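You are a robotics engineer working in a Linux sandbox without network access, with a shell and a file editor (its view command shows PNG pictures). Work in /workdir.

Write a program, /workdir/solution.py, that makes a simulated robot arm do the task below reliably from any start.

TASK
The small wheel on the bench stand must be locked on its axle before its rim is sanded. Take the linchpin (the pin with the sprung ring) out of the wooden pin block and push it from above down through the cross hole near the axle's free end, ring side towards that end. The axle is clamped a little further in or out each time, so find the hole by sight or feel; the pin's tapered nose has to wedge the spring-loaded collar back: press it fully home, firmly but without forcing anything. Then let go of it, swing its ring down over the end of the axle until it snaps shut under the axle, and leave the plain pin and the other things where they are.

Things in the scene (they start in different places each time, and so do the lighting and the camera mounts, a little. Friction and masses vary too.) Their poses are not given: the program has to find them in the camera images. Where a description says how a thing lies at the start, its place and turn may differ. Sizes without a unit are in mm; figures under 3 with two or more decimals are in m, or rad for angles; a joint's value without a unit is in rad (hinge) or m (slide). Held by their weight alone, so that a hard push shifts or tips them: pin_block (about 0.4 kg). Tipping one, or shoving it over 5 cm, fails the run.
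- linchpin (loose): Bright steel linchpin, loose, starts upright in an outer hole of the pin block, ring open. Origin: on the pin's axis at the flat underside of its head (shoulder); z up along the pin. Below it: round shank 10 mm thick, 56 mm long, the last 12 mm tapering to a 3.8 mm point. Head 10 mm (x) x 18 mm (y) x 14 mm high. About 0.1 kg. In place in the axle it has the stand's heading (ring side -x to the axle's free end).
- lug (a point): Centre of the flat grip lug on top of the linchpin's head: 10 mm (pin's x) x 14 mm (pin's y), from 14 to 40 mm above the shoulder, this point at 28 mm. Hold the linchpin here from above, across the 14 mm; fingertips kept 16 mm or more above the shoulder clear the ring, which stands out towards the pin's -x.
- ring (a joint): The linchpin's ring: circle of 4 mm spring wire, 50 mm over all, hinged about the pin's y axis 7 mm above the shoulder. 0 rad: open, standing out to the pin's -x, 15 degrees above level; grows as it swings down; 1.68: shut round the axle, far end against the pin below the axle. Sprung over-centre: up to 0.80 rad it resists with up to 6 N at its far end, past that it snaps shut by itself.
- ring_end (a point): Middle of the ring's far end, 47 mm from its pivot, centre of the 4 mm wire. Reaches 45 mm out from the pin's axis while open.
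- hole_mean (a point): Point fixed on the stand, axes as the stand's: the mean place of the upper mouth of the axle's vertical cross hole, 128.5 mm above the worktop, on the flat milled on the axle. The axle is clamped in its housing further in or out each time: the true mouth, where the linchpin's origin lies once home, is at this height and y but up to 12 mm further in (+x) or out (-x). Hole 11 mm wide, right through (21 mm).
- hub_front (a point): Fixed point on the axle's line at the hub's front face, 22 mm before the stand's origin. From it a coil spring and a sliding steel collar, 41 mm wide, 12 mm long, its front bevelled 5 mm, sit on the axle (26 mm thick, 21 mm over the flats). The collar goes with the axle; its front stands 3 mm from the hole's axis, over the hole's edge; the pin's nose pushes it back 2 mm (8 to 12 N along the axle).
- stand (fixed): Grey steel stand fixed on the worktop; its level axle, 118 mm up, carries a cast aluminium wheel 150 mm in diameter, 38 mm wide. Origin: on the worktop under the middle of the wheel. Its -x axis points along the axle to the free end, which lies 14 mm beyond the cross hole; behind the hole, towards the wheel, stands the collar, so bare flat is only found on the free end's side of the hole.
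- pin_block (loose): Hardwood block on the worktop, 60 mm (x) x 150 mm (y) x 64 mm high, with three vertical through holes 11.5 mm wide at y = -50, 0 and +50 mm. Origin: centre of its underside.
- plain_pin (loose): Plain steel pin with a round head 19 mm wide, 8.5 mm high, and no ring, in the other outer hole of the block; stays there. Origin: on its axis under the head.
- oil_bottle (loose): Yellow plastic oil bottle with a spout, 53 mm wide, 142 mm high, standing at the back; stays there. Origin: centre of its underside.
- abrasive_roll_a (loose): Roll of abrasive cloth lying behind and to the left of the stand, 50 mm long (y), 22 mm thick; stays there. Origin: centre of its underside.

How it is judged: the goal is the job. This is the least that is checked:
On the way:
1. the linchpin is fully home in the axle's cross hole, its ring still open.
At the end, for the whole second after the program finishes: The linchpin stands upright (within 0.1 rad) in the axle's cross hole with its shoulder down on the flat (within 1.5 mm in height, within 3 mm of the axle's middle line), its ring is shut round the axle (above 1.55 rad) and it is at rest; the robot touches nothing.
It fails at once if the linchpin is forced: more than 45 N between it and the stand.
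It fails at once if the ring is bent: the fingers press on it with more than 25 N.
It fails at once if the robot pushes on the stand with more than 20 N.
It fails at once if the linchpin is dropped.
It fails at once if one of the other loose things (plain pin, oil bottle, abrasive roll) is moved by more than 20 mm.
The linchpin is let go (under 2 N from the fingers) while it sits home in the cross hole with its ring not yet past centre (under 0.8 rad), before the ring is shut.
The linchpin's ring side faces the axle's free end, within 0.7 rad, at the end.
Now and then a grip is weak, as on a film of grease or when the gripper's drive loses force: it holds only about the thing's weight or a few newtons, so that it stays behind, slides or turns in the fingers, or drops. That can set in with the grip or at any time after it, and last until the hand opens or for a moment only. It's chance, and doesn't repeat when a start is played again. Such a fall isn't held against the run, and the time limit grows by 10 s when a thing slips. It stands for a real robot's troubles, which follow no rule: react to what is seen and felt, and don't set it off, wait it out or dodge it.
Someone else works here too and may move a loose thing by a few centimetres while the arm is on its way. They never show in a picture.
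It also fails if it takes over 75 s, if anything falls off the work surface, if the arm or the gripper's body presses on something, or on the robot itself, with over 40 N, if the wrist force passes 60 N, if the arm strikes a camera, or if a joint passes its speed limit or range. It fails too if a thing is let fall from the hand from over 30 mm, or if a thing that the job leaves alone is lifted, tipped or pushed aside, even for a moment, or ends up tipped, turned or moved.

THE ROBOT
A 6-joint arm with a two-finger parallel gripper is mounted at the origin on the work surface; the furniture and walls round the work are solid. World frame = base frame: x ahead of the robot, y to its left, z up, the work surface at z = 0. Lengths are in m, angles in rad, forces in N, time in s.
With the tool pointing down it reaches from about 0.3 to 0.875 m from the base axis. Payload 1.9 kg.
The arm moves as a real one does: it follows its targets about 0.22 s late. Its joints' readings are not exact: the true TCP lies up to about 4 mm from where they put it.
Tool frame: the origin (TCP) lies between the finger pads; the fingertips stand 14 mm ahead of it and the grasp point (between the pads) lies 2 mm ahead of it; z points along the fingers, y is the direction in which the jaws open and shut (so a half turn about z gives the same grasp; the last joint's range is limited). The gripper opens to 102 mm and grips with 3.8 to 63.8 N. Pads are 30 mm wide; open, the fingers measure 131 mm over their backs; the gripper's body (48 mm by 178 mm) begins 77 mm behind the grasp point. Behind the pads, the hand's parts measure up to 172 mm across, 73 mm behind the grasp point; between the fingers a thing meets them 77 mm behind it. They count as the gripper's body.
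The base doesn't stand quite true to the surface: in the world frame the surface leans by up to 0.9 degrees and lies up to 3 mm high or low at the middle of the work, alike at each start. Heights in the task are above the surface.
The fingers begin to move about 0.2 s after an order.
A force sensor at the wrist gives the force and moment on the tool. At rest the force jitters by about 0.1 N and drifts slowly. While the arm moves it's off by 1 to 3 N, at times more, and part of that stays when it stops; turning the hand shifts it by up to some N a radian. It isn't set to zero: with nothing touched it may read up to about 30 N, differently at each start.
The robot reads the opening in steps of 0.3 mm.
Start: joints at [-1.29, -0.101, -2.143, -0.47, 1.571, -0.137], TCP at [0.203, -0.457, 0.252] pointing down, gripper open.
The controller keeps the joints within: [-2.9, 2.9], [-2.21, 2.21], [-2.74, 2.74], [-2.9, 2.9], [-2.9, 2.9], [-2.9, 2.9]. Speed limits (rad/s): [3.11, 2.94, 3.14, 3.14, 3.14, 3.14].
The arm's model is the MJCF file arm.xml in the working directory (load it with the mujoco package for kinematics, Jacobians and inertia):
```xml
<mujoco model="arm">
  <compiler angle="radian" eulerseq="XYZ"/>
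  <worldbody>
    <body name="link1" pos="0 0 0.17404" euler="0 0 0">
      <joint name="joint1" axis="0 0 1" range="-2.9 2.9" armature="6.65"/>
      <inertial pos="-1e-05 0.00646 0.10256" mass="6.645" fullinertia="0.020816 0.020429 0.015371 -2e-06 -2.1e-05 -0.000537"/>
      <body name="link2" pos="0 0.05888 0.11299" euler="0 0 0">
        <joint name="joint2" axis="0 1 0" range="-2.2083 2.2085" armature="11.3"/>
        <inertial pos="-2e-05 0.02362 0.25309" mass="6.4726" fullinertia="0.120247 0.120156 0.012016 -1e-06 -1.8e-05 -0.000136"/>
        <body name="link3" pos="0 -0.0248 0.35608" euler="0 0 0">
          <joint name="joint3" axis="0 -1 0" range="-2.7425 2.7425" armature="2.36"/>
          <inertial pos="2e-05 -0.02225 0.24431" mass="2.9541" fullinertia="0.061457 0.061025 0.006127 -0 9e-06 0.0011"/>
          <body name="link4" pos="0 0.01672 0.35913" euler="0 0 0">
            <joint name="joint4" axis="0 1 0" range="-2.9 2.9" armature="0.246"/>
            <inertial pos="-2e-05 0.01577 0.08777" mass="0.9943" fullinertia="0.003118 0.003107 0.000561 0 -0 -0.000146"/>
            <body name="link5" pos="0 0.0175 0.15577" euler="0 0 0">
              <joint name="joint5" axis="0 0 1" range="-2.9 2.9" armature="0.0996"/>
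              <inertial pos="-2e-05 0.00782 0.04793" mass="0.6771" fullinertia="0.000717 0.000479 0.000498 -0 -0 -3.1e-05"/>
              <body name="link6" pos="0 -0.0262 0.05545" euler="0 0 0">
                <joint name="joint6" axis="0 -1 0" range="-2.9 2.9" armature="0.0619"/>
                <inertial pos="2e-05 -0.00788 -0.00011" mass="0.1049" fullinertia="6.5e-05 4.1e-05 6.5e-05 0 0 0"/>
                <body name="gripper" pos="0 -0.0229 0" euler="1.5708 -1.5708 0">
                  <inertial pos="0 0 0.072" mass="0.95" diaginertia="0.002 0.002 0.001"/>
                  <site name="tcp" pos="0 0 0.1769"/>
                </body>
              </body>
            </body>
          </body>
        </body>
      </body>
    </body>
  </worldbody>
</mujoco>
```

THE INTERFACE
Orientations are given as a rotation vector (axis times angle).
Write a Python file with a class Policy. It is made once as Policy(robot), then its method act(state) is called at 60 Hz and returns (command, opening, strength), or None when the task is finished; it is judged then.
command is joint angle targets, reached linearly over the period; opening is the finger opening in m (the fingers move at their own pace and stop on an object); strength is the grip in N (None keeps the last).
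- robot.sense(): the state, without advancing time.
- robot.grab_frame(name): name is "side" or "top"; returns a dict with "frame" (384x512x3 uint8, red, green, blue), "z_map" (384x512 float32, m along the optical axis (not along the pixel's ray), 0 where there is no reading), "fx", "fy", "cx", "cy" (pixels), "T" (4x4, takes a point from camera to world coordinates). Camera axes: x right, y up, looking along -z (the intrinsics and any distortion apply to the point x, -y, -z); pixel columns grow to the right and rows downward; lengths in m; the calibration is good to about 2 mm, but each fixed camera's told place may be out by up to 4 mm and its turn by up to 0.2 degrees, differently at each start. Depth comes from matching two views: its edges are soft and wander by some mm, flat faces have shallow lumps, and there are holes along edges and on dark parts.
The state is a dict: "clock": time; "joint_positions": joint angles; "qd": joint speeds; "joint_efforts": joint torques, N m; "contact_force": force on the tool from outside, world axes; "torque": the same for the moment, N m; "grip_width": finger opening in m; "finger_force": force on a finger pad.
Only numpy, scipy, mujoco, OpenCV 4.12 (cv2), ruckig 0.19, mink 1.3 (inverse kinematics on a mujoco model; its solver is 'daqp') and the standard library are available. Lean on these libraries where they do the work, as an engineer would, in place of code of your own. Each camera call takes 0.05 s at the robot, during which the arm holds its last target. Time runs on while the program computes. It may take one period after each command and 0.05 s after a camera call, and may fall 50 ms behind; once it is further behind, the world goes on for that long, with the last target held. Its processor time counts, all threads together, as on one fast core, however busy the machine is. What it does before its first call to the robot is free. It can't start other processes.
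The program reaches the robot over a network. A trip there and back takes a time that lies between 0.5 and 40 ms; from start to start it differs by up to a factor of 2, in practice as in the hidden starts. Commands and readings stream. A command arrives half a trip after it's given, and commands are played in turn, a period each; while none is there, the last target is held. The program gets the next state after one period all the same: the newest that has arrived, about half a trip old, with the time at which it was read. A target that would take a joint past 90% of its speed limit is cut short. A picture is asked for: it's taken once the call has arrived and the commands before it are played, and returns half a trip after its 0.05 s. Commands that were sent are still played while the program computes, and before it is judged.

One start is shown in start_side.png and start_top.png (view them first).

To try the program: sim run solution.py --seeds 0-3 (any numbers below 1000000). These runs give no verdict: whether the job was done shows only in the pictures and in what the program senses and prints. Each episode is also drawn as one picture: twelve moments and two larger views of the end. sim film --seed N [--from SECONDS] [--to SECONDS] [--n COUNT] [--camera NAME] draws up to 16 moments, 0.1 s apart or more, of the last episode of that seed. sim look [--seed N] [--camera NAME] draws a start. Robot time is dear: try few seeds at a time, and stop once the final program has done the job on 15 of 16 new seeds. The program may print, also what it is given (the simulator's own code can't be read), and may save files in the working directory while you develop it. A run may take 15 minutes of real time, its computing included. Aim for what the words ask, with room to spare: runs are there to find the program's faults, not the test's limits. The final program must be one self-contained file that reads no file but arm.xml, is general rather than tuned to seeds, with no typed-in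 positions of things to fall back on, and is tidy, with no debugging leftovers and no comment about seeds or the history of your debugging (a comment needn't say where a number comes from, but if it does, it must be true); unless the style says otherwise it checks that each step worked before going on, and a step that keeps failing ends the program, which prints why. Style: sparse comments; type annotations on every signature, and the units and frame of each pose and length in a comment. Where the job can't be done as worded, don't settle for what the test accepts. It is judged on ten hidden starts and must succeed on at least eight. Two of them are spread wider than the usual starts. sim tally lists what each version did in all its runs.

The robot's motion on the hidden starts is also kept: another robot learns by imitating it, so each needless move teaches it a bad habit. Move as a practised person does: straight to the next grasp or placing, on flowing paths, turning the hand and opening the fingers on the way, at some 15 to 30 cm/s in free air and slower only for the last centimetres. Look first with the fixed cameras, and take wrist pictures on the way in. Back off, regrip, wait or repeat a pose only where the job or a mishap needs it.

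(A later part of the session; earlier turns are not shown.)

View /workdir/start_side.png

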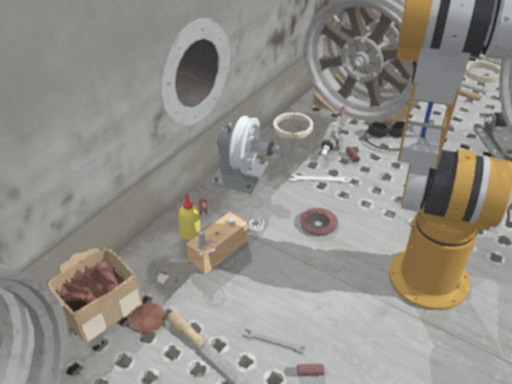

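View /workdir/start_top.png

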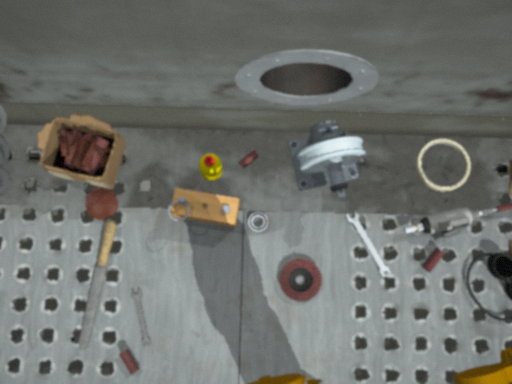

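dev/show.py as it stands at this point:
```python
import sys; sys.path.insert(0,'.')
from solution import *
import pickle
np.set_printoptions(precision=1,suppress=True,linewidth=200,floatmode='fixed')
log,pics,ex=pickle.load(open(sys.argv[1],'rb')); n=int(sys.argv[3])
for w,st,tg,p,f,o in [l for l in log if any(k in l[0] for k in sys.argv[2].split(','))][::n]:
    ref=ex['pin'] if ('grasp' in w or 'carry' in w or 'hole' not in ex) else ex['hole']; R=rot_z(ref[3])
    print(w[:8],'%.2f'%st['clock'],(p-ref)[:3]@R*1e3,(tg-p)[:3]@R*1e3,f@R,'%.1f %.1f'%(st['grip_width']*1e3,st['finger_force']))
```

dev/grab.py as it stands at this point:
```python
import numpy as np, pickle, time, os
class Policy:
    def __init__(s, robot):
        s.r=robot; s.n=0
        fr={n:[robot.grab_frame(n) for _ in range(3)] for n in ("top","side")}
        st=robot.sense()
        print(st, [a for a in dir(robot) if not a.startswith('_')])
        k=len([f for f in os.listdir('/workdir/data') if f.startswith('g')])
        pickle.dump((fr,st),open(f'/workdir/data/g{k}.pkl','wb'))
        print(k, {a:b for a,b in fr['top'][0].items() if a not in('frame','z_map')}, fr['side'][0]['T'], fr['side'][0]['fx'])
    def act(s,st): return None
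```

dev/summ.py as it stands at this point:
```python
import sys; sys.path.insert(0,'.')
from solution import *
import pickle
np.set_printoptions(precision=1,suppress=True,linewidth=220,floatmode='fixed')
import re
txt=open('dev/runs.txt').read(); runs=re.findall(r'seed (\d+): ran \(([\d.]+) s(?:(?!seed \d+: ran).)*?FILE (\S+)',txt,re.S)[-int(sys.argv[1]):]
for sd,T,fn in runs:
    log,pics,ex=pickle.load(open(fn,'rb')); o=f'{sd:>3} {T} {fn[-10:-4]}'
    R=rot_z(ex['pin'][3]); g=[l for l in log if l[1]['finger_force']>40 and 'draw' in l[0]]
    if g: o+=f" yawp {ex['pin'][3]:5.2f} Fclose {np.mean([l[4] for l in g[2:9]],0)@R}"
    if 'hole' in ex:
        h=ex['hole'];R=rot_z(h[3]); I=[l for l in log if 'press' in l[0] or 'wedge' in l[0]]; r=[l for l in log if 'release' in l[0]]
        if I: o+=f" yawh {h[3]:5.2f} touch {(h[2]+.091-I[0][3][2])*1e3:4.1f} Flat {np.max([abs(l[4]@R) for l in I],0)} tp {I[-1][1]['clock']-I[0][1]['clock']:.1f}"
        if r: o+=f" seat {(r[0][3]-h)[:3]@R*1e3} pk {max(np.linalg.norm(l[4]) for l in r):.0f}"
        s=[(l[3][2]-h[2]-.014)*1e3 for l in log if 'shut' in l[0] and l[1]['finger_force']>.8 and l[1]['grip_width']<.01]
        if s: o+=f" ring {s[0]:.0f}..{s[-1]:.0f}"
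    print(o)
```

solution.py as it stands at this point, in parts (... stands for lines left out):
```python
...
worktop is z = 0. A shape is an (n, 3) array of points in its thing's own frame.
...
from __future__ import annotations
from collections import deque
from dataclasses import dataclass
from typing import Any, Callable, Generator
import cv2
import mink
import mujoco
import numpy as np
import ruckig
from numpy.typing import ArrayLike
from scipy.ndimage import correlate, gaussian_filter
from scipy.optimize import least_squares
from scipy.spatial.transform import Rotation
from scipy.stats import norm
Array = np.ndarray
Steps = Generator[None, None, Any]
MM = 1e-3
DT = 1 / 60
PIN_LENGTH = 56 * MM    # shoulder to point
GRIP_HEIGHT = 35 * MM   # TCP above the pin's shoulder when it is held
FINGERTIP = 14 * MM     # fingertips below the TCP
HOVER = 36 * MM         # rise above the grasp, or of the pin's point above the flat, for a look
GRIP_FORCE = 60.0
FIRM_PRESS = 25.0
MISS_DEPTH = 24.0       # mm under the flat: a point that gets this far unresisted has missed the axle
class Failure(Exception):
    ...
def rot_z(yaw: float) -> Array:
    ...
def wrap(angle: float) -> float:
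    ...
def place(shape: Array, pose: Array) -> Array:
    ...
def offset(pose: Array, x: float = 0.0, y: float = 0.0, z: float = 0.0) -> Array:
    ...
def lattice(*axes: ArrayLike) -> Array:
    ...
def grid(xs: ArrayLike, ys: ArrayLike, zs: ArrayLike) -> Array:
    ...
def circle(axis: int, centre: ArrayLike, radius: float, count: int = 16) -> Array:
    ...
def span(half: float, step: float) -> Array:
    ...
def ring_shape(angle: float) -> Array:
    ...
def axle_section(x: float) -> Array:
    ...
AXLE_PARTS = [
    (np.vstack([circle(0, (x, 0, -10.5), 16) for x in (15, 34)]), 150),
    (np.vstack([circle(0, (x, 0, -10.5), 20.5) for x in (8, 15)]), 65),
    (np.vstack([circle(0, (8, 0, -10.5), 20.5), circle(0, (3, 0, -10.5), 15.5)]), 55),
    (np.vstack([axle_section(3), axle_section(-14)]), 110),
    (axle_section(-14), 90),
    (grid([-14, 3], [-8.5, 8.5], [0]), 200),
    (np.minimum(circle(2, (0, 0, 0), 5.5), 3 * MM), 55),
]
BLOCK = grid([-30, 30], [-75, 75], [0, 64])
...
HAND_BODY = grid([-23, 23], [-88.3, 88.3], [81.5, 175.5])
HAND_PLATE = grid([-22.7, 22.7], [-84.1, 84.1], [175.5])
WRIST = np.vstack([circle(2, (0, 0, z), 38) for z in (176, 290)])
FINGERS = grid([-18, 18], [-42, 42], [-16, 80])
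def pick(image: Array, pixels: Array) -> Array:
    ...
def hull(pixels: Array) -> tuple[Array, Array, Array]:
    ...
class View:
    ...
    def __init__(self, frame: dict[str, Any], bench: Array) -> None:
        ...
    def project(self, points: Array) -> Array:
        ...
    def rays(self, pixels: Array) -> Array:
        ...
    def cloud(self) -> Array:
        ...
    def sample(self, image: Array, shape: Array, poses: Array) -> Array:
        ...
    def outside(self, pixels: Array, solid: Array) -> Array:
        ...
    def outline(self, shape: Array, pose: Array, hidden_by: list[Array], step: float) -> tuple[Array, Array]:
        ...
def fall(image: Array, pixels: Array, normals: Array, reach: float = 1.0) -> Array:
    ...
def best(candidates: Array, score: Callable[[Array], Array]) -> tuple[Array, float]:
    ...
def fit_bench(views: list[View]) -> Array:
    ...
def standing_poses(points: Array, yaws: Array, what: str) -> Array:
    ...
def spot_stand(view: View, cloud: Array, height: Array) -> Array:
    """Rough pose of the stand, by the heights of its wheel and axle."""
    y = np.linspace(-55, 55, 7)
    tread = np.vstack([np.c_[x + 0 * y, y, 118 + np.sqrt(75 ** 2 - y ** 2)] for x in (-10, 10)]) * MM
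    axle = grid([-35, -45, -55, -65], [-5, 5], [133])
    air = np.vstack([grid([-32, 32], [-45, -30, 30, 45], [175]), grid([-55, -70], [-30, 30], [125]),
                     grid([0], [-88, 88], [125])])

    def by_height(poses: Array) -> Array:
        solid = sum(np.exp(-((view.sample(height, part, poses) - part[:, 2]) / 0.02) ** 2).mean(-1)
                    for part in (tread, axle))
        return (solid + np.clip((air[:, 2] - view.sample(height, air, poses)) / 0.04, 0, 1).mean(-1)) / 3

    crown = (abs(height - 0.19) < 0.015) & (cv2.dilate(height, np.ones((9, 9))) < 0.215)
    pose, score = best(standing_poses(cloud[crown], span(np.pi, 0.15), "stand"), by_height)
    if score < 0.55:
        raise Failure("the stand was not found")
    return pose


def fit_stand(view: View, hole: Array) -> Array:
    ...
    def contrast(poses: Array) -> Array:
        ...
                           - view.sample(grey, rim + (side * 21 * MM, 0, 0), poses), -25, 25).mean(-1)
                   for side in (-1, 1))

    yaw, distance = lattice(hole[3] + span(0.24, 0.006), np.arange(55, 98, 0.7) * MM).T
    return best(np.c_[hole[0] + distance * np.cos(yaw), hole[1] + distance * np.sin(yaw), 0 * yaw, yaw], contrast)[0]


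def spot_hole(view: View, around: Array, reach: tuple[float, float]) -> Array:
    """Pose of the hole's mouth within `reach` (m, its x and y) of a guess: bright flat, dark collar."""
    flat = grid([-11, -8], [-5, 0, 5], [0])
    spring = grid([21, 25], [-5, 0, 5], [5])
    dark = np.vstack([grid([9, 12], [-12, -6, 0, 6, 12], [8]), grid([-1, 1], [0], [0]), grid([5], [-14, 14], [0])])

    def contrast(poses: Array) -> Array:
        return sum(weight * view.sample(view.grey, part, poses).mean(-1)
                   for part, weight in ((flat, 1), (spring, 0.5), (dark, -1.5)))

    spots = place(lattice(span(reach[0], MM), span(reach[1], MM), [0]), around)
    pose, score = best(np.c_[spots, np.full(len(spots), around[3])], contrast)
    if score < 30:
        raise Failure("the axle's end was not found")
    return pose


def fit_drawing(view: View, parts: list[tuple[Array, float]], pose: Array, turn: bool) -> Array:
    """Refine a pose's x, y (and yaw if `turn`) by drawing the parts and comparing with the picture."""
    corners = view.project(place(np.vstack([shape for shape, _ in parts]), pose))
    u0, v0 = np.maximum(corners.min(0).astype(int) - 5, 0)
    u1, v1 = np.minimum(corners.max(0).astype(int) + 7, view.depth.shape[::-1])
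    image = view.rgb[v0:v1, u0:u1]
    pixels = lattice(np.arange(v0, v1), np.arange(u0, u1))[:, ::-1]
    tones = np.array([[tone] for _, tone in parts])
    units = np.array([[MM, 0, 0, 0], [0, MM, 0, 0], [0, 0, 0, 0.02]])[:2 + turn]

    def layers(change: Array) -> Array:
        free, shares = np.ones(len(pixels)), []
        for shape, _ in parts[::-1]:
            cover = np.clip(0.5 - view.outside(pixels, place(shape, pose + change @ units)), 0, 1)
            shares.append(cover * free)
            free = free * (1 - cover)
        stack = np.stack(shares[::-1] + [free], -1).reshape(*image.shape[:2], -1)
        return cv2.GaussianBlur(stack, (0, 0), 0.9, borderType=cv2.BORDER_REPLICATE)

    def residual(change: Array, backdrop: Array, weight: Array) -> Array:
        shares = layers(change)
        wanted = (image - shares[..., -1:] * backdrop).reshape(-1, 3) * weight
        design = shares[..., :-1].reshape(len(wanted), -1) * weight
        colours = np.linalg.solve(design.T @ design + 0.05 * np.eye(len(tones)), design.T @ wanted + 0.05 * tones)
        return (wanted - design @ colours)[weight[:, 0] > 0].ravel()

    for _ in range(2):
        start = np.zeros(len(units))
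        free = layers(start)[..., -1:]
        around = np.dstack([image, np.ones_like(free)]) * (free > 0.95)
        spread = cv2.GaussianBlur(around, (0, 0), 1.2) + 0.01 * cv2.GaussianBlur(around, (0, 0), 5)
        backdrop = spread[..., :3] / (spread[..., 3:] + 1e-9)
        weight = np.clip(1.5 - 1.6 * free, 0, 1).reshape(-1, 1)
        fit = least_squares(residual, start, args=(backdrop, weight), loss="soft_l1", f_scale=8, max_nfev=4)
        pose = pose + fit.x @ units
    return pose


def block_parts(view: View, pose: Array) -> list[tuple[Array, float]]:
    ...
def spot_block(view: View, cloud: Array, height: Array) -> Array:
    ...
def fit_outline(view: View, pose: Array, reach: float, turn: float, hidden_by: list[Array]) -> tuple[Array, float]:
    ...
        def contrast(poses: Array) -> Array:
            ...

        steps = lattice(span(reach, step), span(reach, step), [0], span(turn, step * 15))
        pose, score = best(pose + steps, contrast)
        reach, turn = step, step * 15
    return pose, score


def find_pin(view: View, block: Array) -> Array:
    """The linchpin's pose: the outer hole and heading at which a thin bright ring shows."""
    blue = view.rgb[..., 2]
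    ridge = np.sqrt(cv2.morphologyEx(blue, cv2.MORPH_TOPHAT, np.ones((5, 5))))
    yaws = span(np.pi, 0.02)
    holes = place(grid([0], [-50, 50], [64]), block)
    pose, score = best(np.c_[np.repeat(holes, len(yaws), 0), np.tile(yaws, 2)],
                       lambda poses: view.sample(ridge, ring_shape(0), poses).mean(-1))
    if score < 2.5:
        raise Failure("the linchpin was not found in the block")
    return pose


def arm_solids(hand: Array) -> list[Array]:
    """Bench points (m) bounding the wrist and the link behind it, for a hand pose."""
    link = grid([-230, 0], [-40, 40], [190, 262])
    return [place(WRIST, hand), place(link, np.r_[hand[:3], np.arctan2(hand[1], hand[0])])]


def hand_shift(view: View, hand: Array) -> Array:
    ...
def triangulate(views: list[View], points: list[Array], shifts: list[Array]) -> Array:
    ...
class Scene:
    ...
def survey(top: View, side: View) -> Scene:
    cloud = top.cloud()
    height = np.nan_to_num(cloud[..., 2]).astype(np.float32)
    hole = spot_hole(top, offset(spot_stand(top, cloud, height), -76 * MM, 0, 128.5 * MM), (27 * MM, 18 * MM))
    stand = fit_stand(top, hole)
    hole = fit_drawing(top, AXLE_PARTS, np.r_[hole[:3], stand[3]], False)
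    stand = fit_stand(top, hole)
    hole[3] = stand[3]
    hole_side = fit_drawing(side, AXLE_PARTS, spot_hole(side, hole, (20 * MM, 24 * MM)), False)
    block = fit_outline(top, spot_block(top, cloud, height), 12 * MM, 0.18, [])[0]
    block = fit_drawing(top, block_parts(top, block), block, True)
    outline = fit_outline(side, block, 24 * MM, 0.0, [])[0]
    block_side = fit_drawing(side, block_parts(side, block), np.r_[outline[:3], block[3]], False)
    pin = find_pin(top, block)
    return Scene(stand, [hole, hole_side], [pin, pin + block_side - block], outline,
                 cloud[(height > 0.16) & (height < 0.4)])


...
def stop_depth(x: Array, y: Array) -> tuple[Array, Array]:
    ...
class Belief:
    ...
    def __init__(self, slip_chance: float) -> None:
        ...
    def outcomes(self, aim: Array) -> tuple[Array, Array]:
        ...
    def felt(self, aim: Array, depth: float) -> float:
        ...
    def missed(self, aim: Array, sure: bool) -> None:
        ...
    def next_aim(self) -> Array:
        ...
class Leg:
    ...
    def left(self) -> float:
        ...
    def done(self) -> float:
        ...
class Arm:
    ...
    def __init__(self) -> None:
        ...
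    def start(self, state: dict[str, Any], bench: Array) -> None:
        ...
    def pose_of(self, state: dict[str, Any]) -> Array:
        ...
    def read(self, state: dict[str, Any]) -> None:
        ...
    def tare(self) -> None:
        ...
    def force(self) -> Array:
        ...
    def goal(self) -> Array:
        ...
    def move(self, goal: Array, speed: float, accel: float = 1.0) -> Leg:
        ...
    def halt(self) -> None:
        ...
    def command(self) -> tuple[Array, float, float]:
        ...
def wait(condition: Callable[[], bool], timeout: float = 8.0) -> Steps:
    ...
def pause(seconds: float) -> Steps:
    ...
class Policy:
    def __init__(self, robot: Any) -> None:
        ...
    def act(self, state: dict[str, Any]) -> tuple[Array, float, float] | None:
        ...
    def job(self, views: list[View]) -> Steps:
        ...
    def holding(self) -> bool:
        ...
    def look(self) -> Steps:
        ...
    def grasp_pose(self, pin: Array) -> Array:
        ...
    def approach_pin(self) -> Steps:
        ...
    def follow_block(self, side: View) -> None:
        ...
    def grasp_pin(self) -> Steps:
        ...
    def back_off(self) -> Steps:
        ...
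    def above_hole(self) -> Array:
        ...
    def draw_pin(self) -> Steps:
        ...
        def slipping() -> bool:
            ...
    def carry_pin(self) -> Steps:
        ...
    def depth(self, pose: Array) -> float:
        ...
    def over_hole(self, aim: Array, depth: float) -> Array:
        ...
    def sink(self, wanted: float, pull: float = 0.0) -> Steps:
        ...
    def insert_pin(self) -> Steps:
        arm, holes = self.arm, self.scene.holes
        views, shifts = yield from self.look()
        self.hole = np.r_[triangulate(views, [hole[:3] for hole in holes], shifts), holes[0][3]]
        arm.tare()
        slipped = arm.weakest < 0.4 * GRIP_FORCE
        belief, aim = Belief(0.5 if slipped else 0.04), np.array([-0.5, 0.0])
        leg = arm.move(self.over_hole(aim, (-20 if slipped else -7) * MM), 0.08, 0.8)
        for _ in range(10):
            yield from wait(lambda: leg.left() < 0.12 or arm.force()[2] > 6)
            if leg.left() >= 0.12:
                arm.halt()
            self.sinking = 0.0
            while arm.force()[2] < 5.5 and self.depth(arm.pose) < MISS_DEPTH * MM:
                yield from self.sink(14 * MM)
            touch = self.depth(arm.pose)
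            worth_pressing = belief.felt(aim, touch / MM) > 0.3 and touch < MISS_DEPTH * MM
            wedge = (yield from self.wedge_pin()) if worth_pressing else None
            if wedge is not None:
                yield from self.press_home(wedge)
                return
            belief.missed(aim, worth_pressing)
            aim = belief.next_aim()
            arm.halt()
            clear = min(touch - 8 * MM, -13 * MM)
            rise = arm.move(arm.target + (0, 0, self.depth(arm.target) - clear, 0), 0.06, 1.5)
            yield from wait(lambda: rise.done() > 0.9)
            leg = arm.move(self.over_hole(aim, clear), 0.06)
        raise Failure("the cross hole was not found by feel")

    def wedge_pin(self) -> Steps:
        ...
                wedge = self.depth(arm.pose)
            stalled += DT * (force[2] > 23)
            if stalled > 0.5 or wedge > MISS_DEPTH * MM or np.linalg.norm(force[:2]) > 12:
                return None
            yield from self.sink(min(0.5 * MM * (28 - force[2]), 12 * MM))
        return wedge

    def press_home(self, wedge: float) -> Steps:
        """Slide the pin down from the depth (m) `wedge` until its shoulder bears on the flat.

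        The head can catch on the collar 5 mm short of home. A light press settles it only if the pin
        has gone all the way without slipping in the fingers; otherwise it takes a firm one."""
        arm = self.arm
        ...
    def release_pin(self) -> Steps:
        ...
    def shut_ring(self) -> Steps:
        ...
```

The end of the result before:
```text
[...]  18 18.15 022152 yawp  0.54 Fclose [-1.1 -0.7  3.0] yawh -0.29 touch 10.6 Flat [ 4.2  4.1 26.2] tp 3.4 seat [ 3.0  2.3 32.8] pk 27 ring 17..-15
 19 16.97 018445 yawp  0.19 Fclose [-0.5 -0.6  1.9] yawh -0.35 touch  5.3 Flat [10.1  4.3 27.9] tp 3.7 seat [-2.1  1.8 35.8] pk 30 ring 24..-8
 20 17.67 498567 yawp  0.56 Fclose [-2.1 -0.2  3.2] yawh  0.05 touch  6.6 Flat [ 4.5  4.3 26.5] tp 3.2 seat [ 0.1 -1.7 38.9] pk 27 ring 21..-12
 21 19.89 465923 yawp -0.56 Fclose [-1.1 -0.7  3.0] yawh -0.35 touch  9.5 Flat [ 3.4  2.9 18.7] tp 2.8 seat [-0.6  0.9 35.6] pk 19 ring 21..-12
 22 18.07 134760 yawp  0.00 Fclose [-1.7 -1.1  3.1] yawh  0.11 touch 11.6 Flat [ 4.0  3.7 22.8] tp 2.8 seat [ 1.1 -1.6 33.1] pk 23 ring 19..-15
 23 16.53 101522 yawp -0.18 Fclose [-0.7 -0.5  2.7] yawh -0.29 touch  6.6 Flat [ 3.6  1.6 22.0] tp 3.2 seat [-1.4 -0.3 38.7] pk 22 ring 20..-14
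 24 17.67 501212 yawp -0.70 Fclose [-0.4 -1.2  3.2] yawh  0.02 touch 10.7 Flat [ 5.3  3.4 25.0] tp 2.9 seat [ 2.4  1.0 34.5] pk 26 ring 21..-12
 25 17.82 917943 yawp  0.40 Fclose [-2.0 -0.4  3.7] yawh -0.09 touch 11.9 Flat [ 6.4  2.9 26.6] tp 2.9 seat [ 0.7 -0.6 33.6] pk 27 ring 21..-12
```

```bash
cd /workdir; ls -t pics | head -12; cp pics/film_*_16.png pics/t.png; sim film --seed 16 --from 3.5 --to 6.75 --n 8 --camera top; python dev/show.py data/r_018445.pkl wedge,press 6
```

View /workdir/pics/t.png

```text
film_41_25.png
film_41_24.png
film_41_23.png
film_41_22.png
film_41_21.png
film_41_20.png
film_41_19.png
film_41_18.png
film_41_17.png
film_41_16.png
film_31_13.png
film_30_12.png
picture: /workdir/pics/part_2_16.png
insert_p 8.88 [-0.5  0.2 85.7] [-0.6 -0.2 -3.5] [-4.8  0.7  5.6] 13.6 59.8
insert_p 8.98 [-0.7  0.2 84.2] [-0.7 -0.2 -3.2] [-5.5  0.9  4.3] 13.6 59.8
insert_p 9.08 [-0.9  0.3 82.9] [-0.8 -0.2 -3.0] [-5.1  2.3  6.0] 13.6 59.9
insert_p 9.18 [-0.6  0.4 82.3] [-1.4 -0.1 -3.4] [-5.7  2.0  8.5] 13.6 59.9
insert_p 9.28 [-0.7  0.5 81.5] [-1.7 -0.0 -3.5] [-5.8  2.7  9.2] 13.6 59.9
insert_p 9.38 [-0.7  0.5 80.7] [-2.0  0.1 -3.7] [-5.1  3.5 10.0] 13.6 59.9
insert_p 9.48 [-0.8  0.7 80.0] [-2.4  0.2 -5.7] [-4.6  3.7 10.9] 13.6 59.9
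insert_p 9.58 [-1.2  0.8 78.7] [-2.4  0.3 -8.3] [-3.4  4.0  8.3] 13.6 59.9
insert_p 9.68 [-1.4  1.1 76.6] [ -2.5   0.3 -10.2] [-2.9  4.3  8.8] 13.6 59.9
insert_p 9.78 [-1.6  1.3 73.3] [ -2.6   0.3 -11.0] [-2.5  3.2  9.1] 13.6 59.9
insert_p 9.88 [-1.9  1.5 69.6] [ -2.6   0.3 -11.2] [-1.8  2.8  9.1] 13.6 59.9
insert_p 9.98 [-2.1  1.6 65.7] [ -2.6   0.4 -11.4] [-0.8  2.3  7.7] 13.6 59.9
insert_p 10.08 [-2.3  1.7 61.9] [ -2.6   0.4 -11.5] [-0.6  1.8  7.9] 13.6 59.9
insert_p 10.18 [-2.3  1.7 58.1] [ -2.8   0.4 -11.7] [-1.1  0.9  9.5] 13.6 59.9
insert_p 10.28 [-2.1  1.8 54.5] [ -3.2   0.4 -12.1] [-0.7  0.2  9.8] 13.6 59.9
insert_p 10.38 [-2.2  1.8 50.6] [-3.2  0.4 -9.4] [ 0.7  0.2 10.7] 13.6 59.9
insert_p 10.48 [-2.3  1.8 47.1] [-3.1  0.4 -6.5] [ 1.5  0.5 11.2] 13.6 59.9
insert_p 10.58 [-2.3  1.7 45.1] [-3.1  0.4 -5.0] [ 1.7  0.6 11.0] 13.6 59.9
insert_p 10.68 [-2.3  1.7 44.1] [-3.1  0.5 -4.5] [ 1.3  0.6 11.0] 13.6 59.9
insert_p 10.78 [-2.4  1.8 43.4] [-3.2  0.5 -4.3] [ 1.3  0.6 10.9] 13.6 59.9
insert_p 10.88 [-2.4  1.8 42.9] [-3.2  0.5 -4.2] [ 1.3  0.5 10.9] 13.6 59.9
insert_p 10.98 [-2.4  1.8 42.3] [-3.3  0.5 -4.2] [ 1.2  0.0 11.0] 13.6 59.9
insert_p 11.08 [-2.4  1.8 41.8] [-3.3  0.5 -4.2] [ 1.6  0.0 11.3] 13.6 59.9
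insert_p 11.18 [-2.4  1.8 41.4] [-3.3  0.5 -4.2] [ 1.7 -0.2 11.2] 13.6 59.9
insert_p 11.28 [-2.4  1.8 40.9] [-3.3  0.5 -4.3] [ 1.2  0.0 12.0] 13.6 59.9
insert_p 11.38 [-2.5  1.7 40.3] [-3.2  0.5 -4.2] [2.4 0.4 9.5] 13.6 59.9
insert_p 11.48 [-2.5  1.7 39.9] [-3.3  0.5 -4.2] [ 1.5  0.1 11.4] 13.6 59.9
insert_p 11.58 [-2.5  1.7 39.4] [-3.3  0.5 -4.2] [ 1.4  0.2 11.3] 13.6 59.9
insert_p 11.68 [-2.5  1.7 38.9] [-3.3  0.5 -4.2] [ 1.6  0.2 11.3] 13.6 59.9
insert_p 11.78 [-2.5  1.7 38.4] [-3.3  0.5 -4.2] [ 1.9  0.2 10.9] 13.6 59.9
insert_p 11.88 [-2.6  1.7 37.9] [-3.3  0.5 -4.3] [ 1.9  0.0 11.0] 13.6 59.9
insert_p 11.98 [-2.6  1.7 37.4] [-3.3  0.5 -4.3] [ 1.8 -0.2 11.2] 13.6 59.9
insert_p 12.08 [-2.6  1.7 36.9] [-3.3  0.5 -4.3] [ 1.8  0.3 11.0] 13.6 59.9
insert_p 12.18 [-2.6  1.7 36.4] [-3.3  0.5 -4.3] [ 2.0  0.1 11.1] 13.6 59.9
insert_p 12.28 [-2.5  1.7 36.0] [-3.4  0.4 -4.4] [-0.0 -0.5 14.5] 13.6 59.9
insert_p 12.38 [-2.2  1.7 35.9] [-4.0  0.3 -4.1] [-6.5 -1.3 22.2] 13.6 60.0
insert_p 12.48 [-2.1  1.8 35.8] [-4.1  0.3 -4.1] [-10.1  -2.2  27.8] 13.6 60.0
insert_p 12.58 [-2.1  1.8 35.8] [-4.1  0.3 -4.0] [-9.8 -2.4 27.9] 13.6 60.0
```

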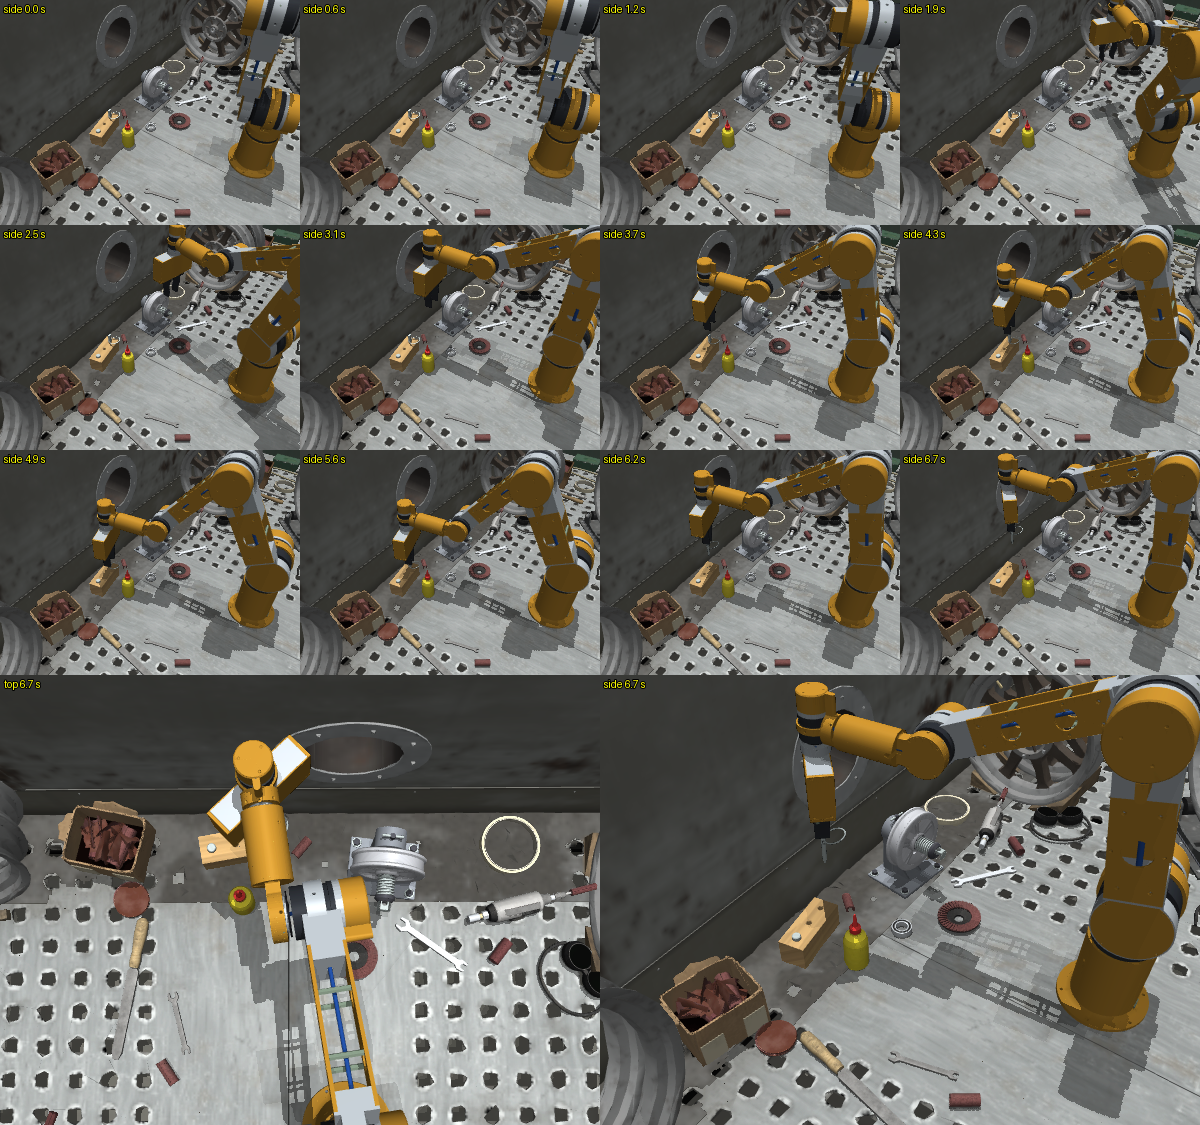

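```bash
cd /workdir; sim run dev/grab.py --seeds 16 >/dev/null; cat > dev/margins.py <<'E'
import sys; sys.path.insert(0,'.')
import solution as S
from solution import *
import pickle,glob,inspect
np.set_printoptions(precision=3,suppress=True,linewidth=220,floatmode='fixed')
def starts():
    for fn in sorted(glob.glob('data/g*.pkl')):
        fr,st=pickle.load(open(fn,'rb')); yield fn,[fr['top'][0],fr['side'][0]]
    for fn in sorted(glob.glob('data/r_*.pkl')):
        yield fn,[p[1] for p in pickle.load(open(fn,'rb'))[1][:2]]
if __name__=='__main__':
  ob=S.best; rec=[]
  def b(c,f):
    sc=f(c); i=np.argmax(sc); n=inspect.stack()[1].function
    far=(np.linalg.norm(c[:,:2]-c[i,:2],axis=1)>{'spot_stand':.03,'spot_block':.04}.get(n,.006))|(abs(wrap(c[:,3]-c[i,3]))>.6)&(n!='spot_block')
    if n not in('fit_outline','fit_stand'): rec.append('%s %.2f/%.2f'%(n[5:],sc[i],sc[far].max()))
    return c[i],float(sc[i])
  S.best=b
  for fn,F in starts():
    rec.clear(); B=fit_bench([View(f,np.eye(4)) for f in F]); s=survey(*[View(f,B) for f in F]); print(fn[5:-4],s.stand[[0,1,3]],s.pins[0][[0,1,3]],*rec)
E
python dev/margins.py
```

```text
g0 [ 0.565 -0.024  0.354] [ 0.424  0.185 -0.460] stand 0.78/0.72 hole 126.49/93.68 hole 95.58/85.13 block 0.64/0.48 pin 4.94/2.11
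g1 [ 0.574 -0.150 -0.384] [ 0.495  0.285 -0.240] stand 0.82/0.71 hole 143.67/96.82 hole 85.81/61.98 block 0.69/0.46 pin 5.26/2.14
g2 [ 0.534 -0.097  0.078] [ 0.458  0.329 -0.080] stand 0.79/0.77 hole 156.39/116.01 hole 102.05/83.92 block 0.66/0.45 pin 3.52/2.32
g3 [ 0.561 -0.098 -0.318] [ 0.532  0.289 -0.740] stand 0.79/0.73 hole 147.39/92.84 hole 89.16/69.22 block 0.72/0.47 pin 6.53/2.17
g4 [ 0.576 -0.056 -0.210] [ 0.427  0.349 -0.700] stand 0.74/0.72 hole 186.53/131.43 hole 117.77/88.33 block 0.74/0.48 pin 4.07/2.10
g5 [ 0.507 -0.074 -0.102] [0.604 0.201 0.140] stand 0.79/0.74 hole 152.06/113.10 hole 123.74/106.60 block 0.57/0.39 pin 4.98/1.96
g6 [ 0.579 -0.107 -0.342] [ 0.482  0.184 -0.620] stand 0.80/0.72 hole 171.65/104.81 hole 89.00/66.35 block 0.68/0.43 pin 5.78/2.68
g7 [ 0.573 -0.038 -0.234] [0.547 0.267 0.300] stand 0.76/0.73 hole 145.31/99.14 hole 105.33/78.50 block 0.69/0.41 pin 5.18/2.14
g8 [ 0.525 -0.086  2.970] [0.590 0.178 0.340] stand 0.74/0.73 hole 74.58/60.40 hole 59.15/52.73 block 0.66/0.44 pin 6.25/2.14
r_018445 [ 0.521 -0.028 -0.348] [0.500 0.213 0.200] stand 0.83/0.74 hole 159.77/105.96 hole 98.34/77.34 block 0.75/0.47 pin 5.21/1.98
r_022152 [ 0.475 -0.177 -0.288] [0.488 0.241 0.540] stand 0.85/0.76 hole 137.53/99.22 hole 103.77/96.85 block 0.61/0.42 pin 5.77/2.35
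r_1.0053 [ 0.507 -0.074 -0.102] [0.604 0.201 0.140] stand 0.79/0.75 hole 154.76/118.50 hole 122.62/106.33 block 0.57/0.39 pin 4.98/1.96
r_1.1260 [ 0.589 -0.145  0.246] [ 0.601  0.242 -0.340] stand 0.76/0.76 hole 169.77/116.75 hole 102.41/91.56 block 0.69/0.47 pin 5.77/2.13
r_1.1417 [ 0.561 -0.099 -0.336] [ 0.531  0.289 -0.720] stand 0.80/0.73 hole 147.37/100.63 hole 86.84/68.44 block 0.72/0.48 pin 6.52/2.25
r_1.1516 [ 0.534 -0.097  0.078] [ 0.458  0.329 -0.080] stand 0.79/0.77 hole 156.60/116.41 hole 101.37/82.91 block 0.66/0.45 pin 3.52/2.32
r_1.1760 [ 0.546 -0.024 -0.354] [ 0.523  0.225 -0.340] stand 0.77/0.77 hole 166.41/114.43 hole 88.19/67.09 block 0.65/0.40 pin 5.60/2.17
r_1.1888 [ 0.576 -0.056 -0.210] [ 0.427  0.349 -0.680] stand 0.74/0.72 hole 186.47/132.26 hole 117.26/89.22 block 0.73/0.47 pin 4.07/2.09
r_1.2091 [ 0.579 -0.107 -0.342] [ 0.482  0.184 -0.620] stand 0.80/0.72 hole 171.79/104.97 hole 88.04/65.86 block 0.68/0.43 pin 5.78/2.68
r_1.2224 [ 0.565 -0.024  0.354] [ 0.424  0.185 -0.460] stand 0.78/0.72 hole 126.33/94.08 hole 95.97/87.72 block 0.64/0.42 pin 4.94/2.11
r_1.2617 [0.558 0.037 0.246] [0.474 0.335 0.060] stand 0.84/0.74 hole 201.06/139.95 hole 123.77/101.78 block 0.61/0.37 pin 5.02/2.01
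r_1.3240 [ 0.574 -0.038 -0.234] [0.547 0.267 0.300] stand 0.76/0.73 hole 145.55/98.62 hole 106.92/79.54 block 0.69/0.41 pin 5.18/2.14
r_1.3347 [ 0.574 -0.150 -0.384] [ 0.495  0.285 -0.240] stand 0.82/0.70 hole 143.58/97.12 hole 86.44/62.90 block 0.69/0.46 pin 5.26/2.14
r_101522 [ 0.574 -0.084 -0.294] [ 0.517  0.135 -0.180] stand 0.86/0.76 hole 131.45/93.63 hole 89.53/68.73 block 0.65/0.43 pin 6.14/2.22
r_132270 [ 0.575 -0.051 -0.366] [0.589 0.235 0.420] stand 0.87/0.73 hole 174.23/125.86 hole 124.01/91.64 block 0.72/0.46 pin 5.99/2.09
r_134760 [ 0.514 -0.143  0.114] [0.496 0.261 0.000] stand 0.83/0.77 hole 184.40/130.26 hole 104.28/85.35 block 0.57/0.38 pin 5.47/1.98
r_196218 [ 0.578 -0.129  0.294] [ 0.586  0.167 -0.020] stand 0.78/0.76 hole 160.15/107.99 hole 93.28/88.75 block 0.69/0.46 pin 6.06/2.09
r_305092 [ 0.579 -0.168 -0.084] [0.474 0.225 0.180] stand 0.81/0.72 hole 132.91/97.09 hole 100.06/89.26 block 0.68/0.42 pin 4.81/2.03
r_333347 [ 0.544  0.017 -0.270] [ 0.532  0.229 -0.280] stand 0.81/0.72 hole 197.99/135.42 hole 125.65/99.38 block 0.65/0.47 pin 6.51/2.32
r_465923 [ 0.580 -0.087 -0.348] [ 0.520  0.304 -0.560] stand 0.70/0.70 hole 145.16/103.28 hole 94.39/59.76 block 0.69/0.42 pin 5.47/2.18
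r_498567 [ 0.508 -0.132  0.054] [0.466 0.290 0.560] stand 0.79/0.78 hole 107.19/78.21 hole 120.31/107.86 block 0.73/0.47 pin 6.21/2.46
r_501212 [ 0.515 -0.035  0.018] [ 0.567  0.251 -0.700] stand 0.79/0.74 hole 169.68/126.65 hole 132.56/105.64 block 0.59/0.41 pin 6.60/2.45
r_518447 [ 0.584 -0.046 -0.198] [ 0.444  0.228 -0.160] stand 0.81/0.70 hole 155.01/110.68 hole 114.37/81.85 block 0.66/0.44 pin 5.18/2.07
r_872375 [ 0.544  0.017 -0.270] [ 0.532  0.229 -0.280] stand 0.81/0.72 hole 197.99/135.42 hole 125.65/99.38 block 0.65/0.47 pin 6.51/2.32
r_917943 [ 0.492 -0.118 -0.090] [0.463 0.285 0.400] stand 0.81/0.76 hole 92.41/71.32 hole 73.96/65.08 block 0.63/0.40 pin 5.97/2.35
r_955656 [ 0.584 -0.046 -0.198] [ 0.444  0.228 -0.160] stand 0.81/0.70 hole 155.01/110.68 hole 114.37/81.85 block 0.66/0.44 pin 5.18/2.07
```

```bash
cd /workdir; python - <<'E'
s=open('solution.py').read()
def sub(a,b):
    global s
    assert s.count(a)==1,(s.count(a),a); s=s.replace(a,b)
def between(a,b,new):
    global s
    i=s.index(a); j=s.index(b,i) if b else len(s); s=s[:i]+new+s[j:]
between('''    axle = grid([-35, -45''','''    crown =''','''    axle = grid([-45, -55, -65], [0], [130])
    housing = grid([40, 50, 60], [-15, 0, 15], [148])
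    air = np.vstack([grid([-32, 32], [-45, -30, 30, 45], [175]), grid([0], [-88, 88], [125])])
    beside_axle = grid([-55, -65], [-26, 26], [125])

    def by_height(poses: Array) -> Array:
        filled = sum(np.exp(-((view.sample(height, part, poses) - part[:, 2]) / 0.02) ** 2).mean(-1)
                     for part in (tread, axle, housing))
        empty = sum(np.clip((part[:, 2] - view.sample(height, part, poses)) / 0.04, 0, 1).mean(-1)
                    for part in (air, beside_axle))
        return (filled + empty) / 5

''')
sub('''def spot_hole(view: View, around: Array, reach: tuple[float, float]) -> Array:
    """Pose of the hole's mouth within `reach` (m, its x and y) of a guess: bright flat, dark collar."""''','''def spot_hole(view: View, around: Array, reach: tuple[float, float]) -> tuple[Array, float]:
    """Pose of the hole's mouth within `reach` (m, its x and y) of a guess, and the contrast there
    between the bright flat and the dark collar."""''')
between('''    pose, score = best(np.c_[spots''','def fit_drawing','''    return best(np.c_[spots, np.full(len(spots), around[3])], contrast)


''')
between('''    hole = spot_hole(top''','''    stand = fit_stand(top, hole)
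    hole = fit''','''    wheel = spot_stand(top, cloud, height)
    ends = [spot_hole(top, offset(wheel + (0, 0, 0, turn), -76 * MM, 0, 128.5 * MM), (27 * MM, 18 * MM))
            for turn in (0, np.pi)]
    hole, contrast = ends[1] if ends[1][1] > 1.5 * ends[0][1] else ends[0]
    if contrast < 40:
        raise Failure("the axle's end was not found")
''')
sub('spot_hole(side, hole, (20 * MM, 24 * MM)), False)','spot_hole(side, hole, (20 * MM, 24 * MM))[0], False)')
between('def find_pin','def arm_solids','''def find_pin(views: list[View], blocks: list[Array]) -> Array:
    """The linchpin's pose in the first view: the outer hole and heading at which a thin bright ring shows."""
    ridges = [np.sqrt(cv2.morphologyEx(view.rgb[..., 2], cv2.MORPH_TOPHAT, np.ones((5, 5)))) for view in views]
    yaws = span(np.pi, 0.02)
    holes = place(grid([0], [-50, 50], [64]), blocks[0])

    def brightness(poses: Array) -> Array:
        return sum(weight * view.sample(ridge, ring_shape(0), poses + block - blocks[0]).mean(-1)
                   for weight, view, ridge, block in zip((0.65, 0.35), views, ridges, blocks))

    pose, score = best(np.c_[np.repeat(holes, len(yaws), 0), np.tile(yaws, 2)], brightness)
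    if score < 2.5:
        raise Failure("the linchpin was not found in the block")
    return pose


''')
sub('find_pin(top, block)','find_pin([top, side], [block, block_side])')
open('solution.py','w').write(s)
E
python dev/margins.py; cat > dev/seat.py <<'E'
import sys; sys.path.insert(0,'.')
from solution import *
import pickle,re
txt=open('dev/runs.txt').read(); runs=re.findall(r'seed (\d+): ran \(([\d.]+) s(?:(?!seed \d+: ran).)*?FILE (\S+)',txt,re.S)[-int(sys.argv[1]):]
for sd,T,fn in runs:
    log,pics,ex=pickle.load(open(fn,'rb')); W=[l for l in log if 'wedge' in l[0]]; P=[l for l in log if 'press_home' in l[0]]
    if not P: continue
    w=P[0][3][2]+.005; ins=np.array([w-l[3][2] for l in P])*1e3; F=np.array([l[4][2] for l in P]); d=F[ins<38]
    print(sd,'drag %.1f min %.1f inside %.1f final %.1f; step max %.1f'%(np.percentile(d,70),d.min(),ins[-1],F[-1],F[(ins>ins[-1]-6.5)&(ins<ins[-1]-1)].max()))
E
python dev/seat.py 9
```

```text
g0 [ 0.565 -0.024  0.354] [ 0.424  0.185 -0.460] stand 0.89/0.67 hole 126.49/93.68 hole 55.68/52.66 hole 95.58/85.13 block 0.64/0.48 pin 4.45/2.12
g1 [ 0.574 -0.150 -0.384] [ 0.495  0.285 -0.200] stand 0.89/0.67 hole 144.98/101.83 hole 60.47/54.67 hole 85.69/62.02 block 0.69/0.46 pin 4.95/2.01
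g2 [ 0.533 -0.098  0.072] [ 0.458  0.329 -0.040] stand 0.89/0.66 hole 156.96/117.00 hole 42.78/38.53 hole 101.94/83.59 block 0.66/0.45 pin 3.39/2.16
g3 [ 0.561 -0.098 -0.318] [ 0.532  0.289 -0.720] stand 0.84/0.66 hole 147.39/92.84 hole 69.09/67.30 hole 89.16/69.22 block 0.72/0.47 pin 6.24/2.46
g4 [ 0.576 -0.056 -0.210] [ 0.427  0.349 -0.660] stand 0.80/0.65 hole 186.53/131.43 hole 72.56/70.16 hole 117.77/88.33 block 0.74/0.48 pin 3.97/2.10
g5 [ 0.507 -0.074 -0.102] [0.604 0.201 0.140] stand 0.89/0.66 hole 152.35/113.48 hole 48.32/38.95 hole 123.64/106.52 block 0.57/0.39 pin 4.83/2.19
g6 [ 0.579 -0.107 -0.342] [ 0.482  0.184 -0.620] stand 0.89/0.69 hole 171.65/104.81 hole 95.02/92.87 hole 89.00/66.35 block 0.68/0.43 pin 5.26/2.45
g7 [ 0.573 -0.038 -0.234] [0.547 0.267 0.320] stand 0.84/0.63 hole 145.31/99.14 hole 61.92/54.52 hole 105.33/78.50 block 0.69/0.41 pin 5.45/2.00
g8 [ 0.525 -0.083 -0.102] [0.590 0.178 0.340] stand 0.86/0.65 hole 183.26/131.17 hole 74.84/64.79 hole 123.06/104.97 block 0.66/0.44 pin 6.29/2.10
r_018445 [ 0.521 -0.028 -0.348] [0.500 0.213 0.240] stand 0.87/0.71 hole 159.77/105.96 hole 79.50/73.55 hole 98.34/77.34 block 0.75/0.47 pin 5.47/2.03
r_022152 [ 0.475 -0.177 -0.288] [0.488 0.241 0.540] stand 0.93/0.70 hole 137.53/99.22 hole 55.19/45.99 hole 103.77/96.85 block 0.61/0.42 pin 5.97/2.15
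r_1.0053 [ 0.508 -0.074 -0.102] [0.604 0.201 0.140] stand 0.89/0.66 hole 152.43/112.98 hole 48.36/38.93 hole 122.43/106.01 block 0.57/0.39 pin 4.78/2.10
r_1.1260 [ 0.589 -0.145  0.246] [ 0.601  0.242 -0.340] stand 0.87/0.64 hole 169.77/116.75 hole 81.30/79.79 hole 102.41/91.56 block 0.69/0.47 pin 5.25/2.18
r_1.1417 [ 0.561 -0.099 -0.336] [ 0.531  0.289 -0.720] stand 0.85/0.66 hole 147.37/100.63 hole 68.33/67.38 hole 86.84/68.44 block 0.72/0.48 pin 6.27/2.38
r_1.1516 [ 0.533 -0.097  0.078] [ 0.458  0.329 -0.040] stand 0.89/0.66 hole 157.05/117.38 hole 42.58/38.48 hole 101.38/87.78 block 0.66/0.45 pin 3.42/2.18
r_1.1760 [ 0.546 -0.024 -0.354] [ 0.523  0.225 -0.360] stand 0.82/0.66 hole 166.41/114.43 hole 88.25/67.21 hole 88.19/67.09 block 0.65/0.40 pin 5.19/2.12
r_1.1888 [ 0.576 -0.056 -0.210] [ 0.427  0.349 -0.660] stand 0.80/0.65 hole 186.47/132.26 hole 72.65/70.05 hole 117.26/89.22 block 0.73/0.47 pin 3.94/2.03
r_1.2091 [ 0.579 -0.107 -0.342] [ 0.482  0.184 -0.620] stand 0.89/0.69 hole 171.79/104.97 hole 94.96/92.93 hole 88.04/65.86 block 0.68/0.43 pin 5.28/2.43
r_1.2224 [ 0.565 -0.024  0.354] [ 0.424  0.185 -0.460] stand 0.89/0.67 hole 126.33/94.08 hole 55.59/52.61 hole 95.97/87.72 block 0.64/0.42 pin 4.43/2.08
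r_1.2617 [0.558 0.037 0.246] [0.474 0.335 0.100] stand 0.90/0.67 hole 201.06/139.95 hole 70.74/63.27 hole 123.77/101.78 block 0.61/0.37 pin 5.12/1.98
r_1.3240 [ 0.574 -0.038 -0.234] [0.547 0.267 0.320] stand 0.84/0.64 hole 145.55/98.62 hole 61.53/54.37 hole 106.92/79.54 block 0.69/0.41 pin 5.44/2.02
r_1.3347 [ 0.574 -0.150 -0.384] [ 0.495  0.285 -0.240] stand 0.89/0.67 hole 144.94/101.71 hole 60.39/54.66 hole 86.64/63.19 block 0.69/0.46 pin 4.99/2.03
r_101522 [ 0.574 -0.084 -0.294] [ 0.517  0.135 -0.220] stand 0.91/0.68 hole 131.45/93.63 hole 89.46/61.11 hole 89.53/68.73 block 0.65/0.43 pin 5.85/2.30
r_132270 [ 0.575 -0.051 -0.366] [0.589 0.235 0.420] stand 0.91/0.66 hole 175.39/123.68 hole 75.99/65.99 hole 124.00/90.69 block 0.72/0.46 pin 6.15/2.30
r_134760 [ 0.514 -0.142  0.120] [0.496 0.261 0.000] stand 0.89/0.69 hole 184.41/130.13 hole 63.39/46.51 hole 104.58/85.84 block 0.57/0.38 pin 5.55/1.94
r_196218 [ 0.578 -0.129  0.294] [ 0.586  0.167 -0.020] stand 0.86/0.68 hole 160.15/107.99 hole 69.68/65.27 hole 93.28/88.75 block 0.69/0.46 pin 5.92/2.17
r_305092 [ 0.579 -0.168 -0.084] [0.474 0.225 0.220] stand 0.88/0.67 hole 132.91/97.09 hole 73.87/66.81 hole 100.06/89.26 block 0.68/0.42 pin 4.84/1.86
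r_333347 [ 0.544  0.017 -0.270] [ 0.532  0.229 -0.280] stand 0.87/0.69 hole 197.99/135.42 hole 64.22/60.57 hole 125.65/99.38 block 0.65/0.47 pin 5.86/2.25
r_465923 [ 0.580 -0.087 -0.348] [ 0.520  0.304 -0.540] stand 0.79/0.64 hole 148.59/98.63 hole 84.19/71.64 hole 94.49/59.72 block 0.69/0.42 pin 4.90/2.33
r_498567 [ 0.508 -0.132  0.054] [0.466 0.290 0.580] stand 0.86/0.64 hole 115.26/83.87 hole 87.80/69.66 hole 120.39/107.69 block 0.73/0.47 pin 5.81/2.38
r_501212 [ 0.515 -0.035  0.018] [ 0.567  0.251 -0.700] stand 0.86/0.64 hole 169.68/126.65 hole 75.13/70.25 hole 132.56/105.64 block 0.59/0.41 pin 6.01/2.44
r_518447 [ 0.583 -0.047 -0.204] [ 0.444  0.228 -0.140] stand 0.88/0.67 hole 155.35/110.89 hole 65.21/63.16 hole 114.28/82.15 block 0.66/0.44 pin 4.92/1.88
r_872375 [ 0.544  0.017 -0.270] [ 0.532  0.229 -0.280] stand 0.87/0.69 hole 197.99/135.42 hole 64.22/60.57 hole 125.65/99.38 block 0.65/0.47 pin 5.86/2.25
r_917943 [ 0.492 -0.118 -0.090] [0.463 0.285 0.440] stand 0.88/0.65 hole 89.84/70.92 hole 102.97/89.32 hole 74.02/65.06 block 0.63/0.40 pin 5.21/2.21
r_955656 [ 0.583 -0.047 -0.204] [ 0.444  0.228 -0.140] stand 0.88/0.67 hole 155.35/110.89 hole 65.21/63.16 hole 114.28/82.15 block 0.66/0.44 pin 4.92/1.88
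17 drag 15.7 min 12.4 inside 46.0 final 25.4; step max 18.6
18 drag 16.7 min 13.4 inside 47.6 final 26.1; step max 18.8
19 drag 10.2 min 7.5 inside 49.8 final 27.9; step max 12.7
20 drag 16.1 min 7.6 inside 45.5 final 26.3; step max 17.8
21 drag 10.6 min 8.4 inside 45.8 final 18.7; step max 11.7
22 drag 12.7 min 10.7 inside 46.2 final 22.7; step max 15.7
23 drag 13.3 min 10.5 inside 45.6 final 21.9; step max 19.3
24 drag 13.6 min 10.7 inside 45.8 final 24.9; step max 14.7
25 drag 14.5 min 11.0 inside 45.5 final 26.4; step max 15.6
```

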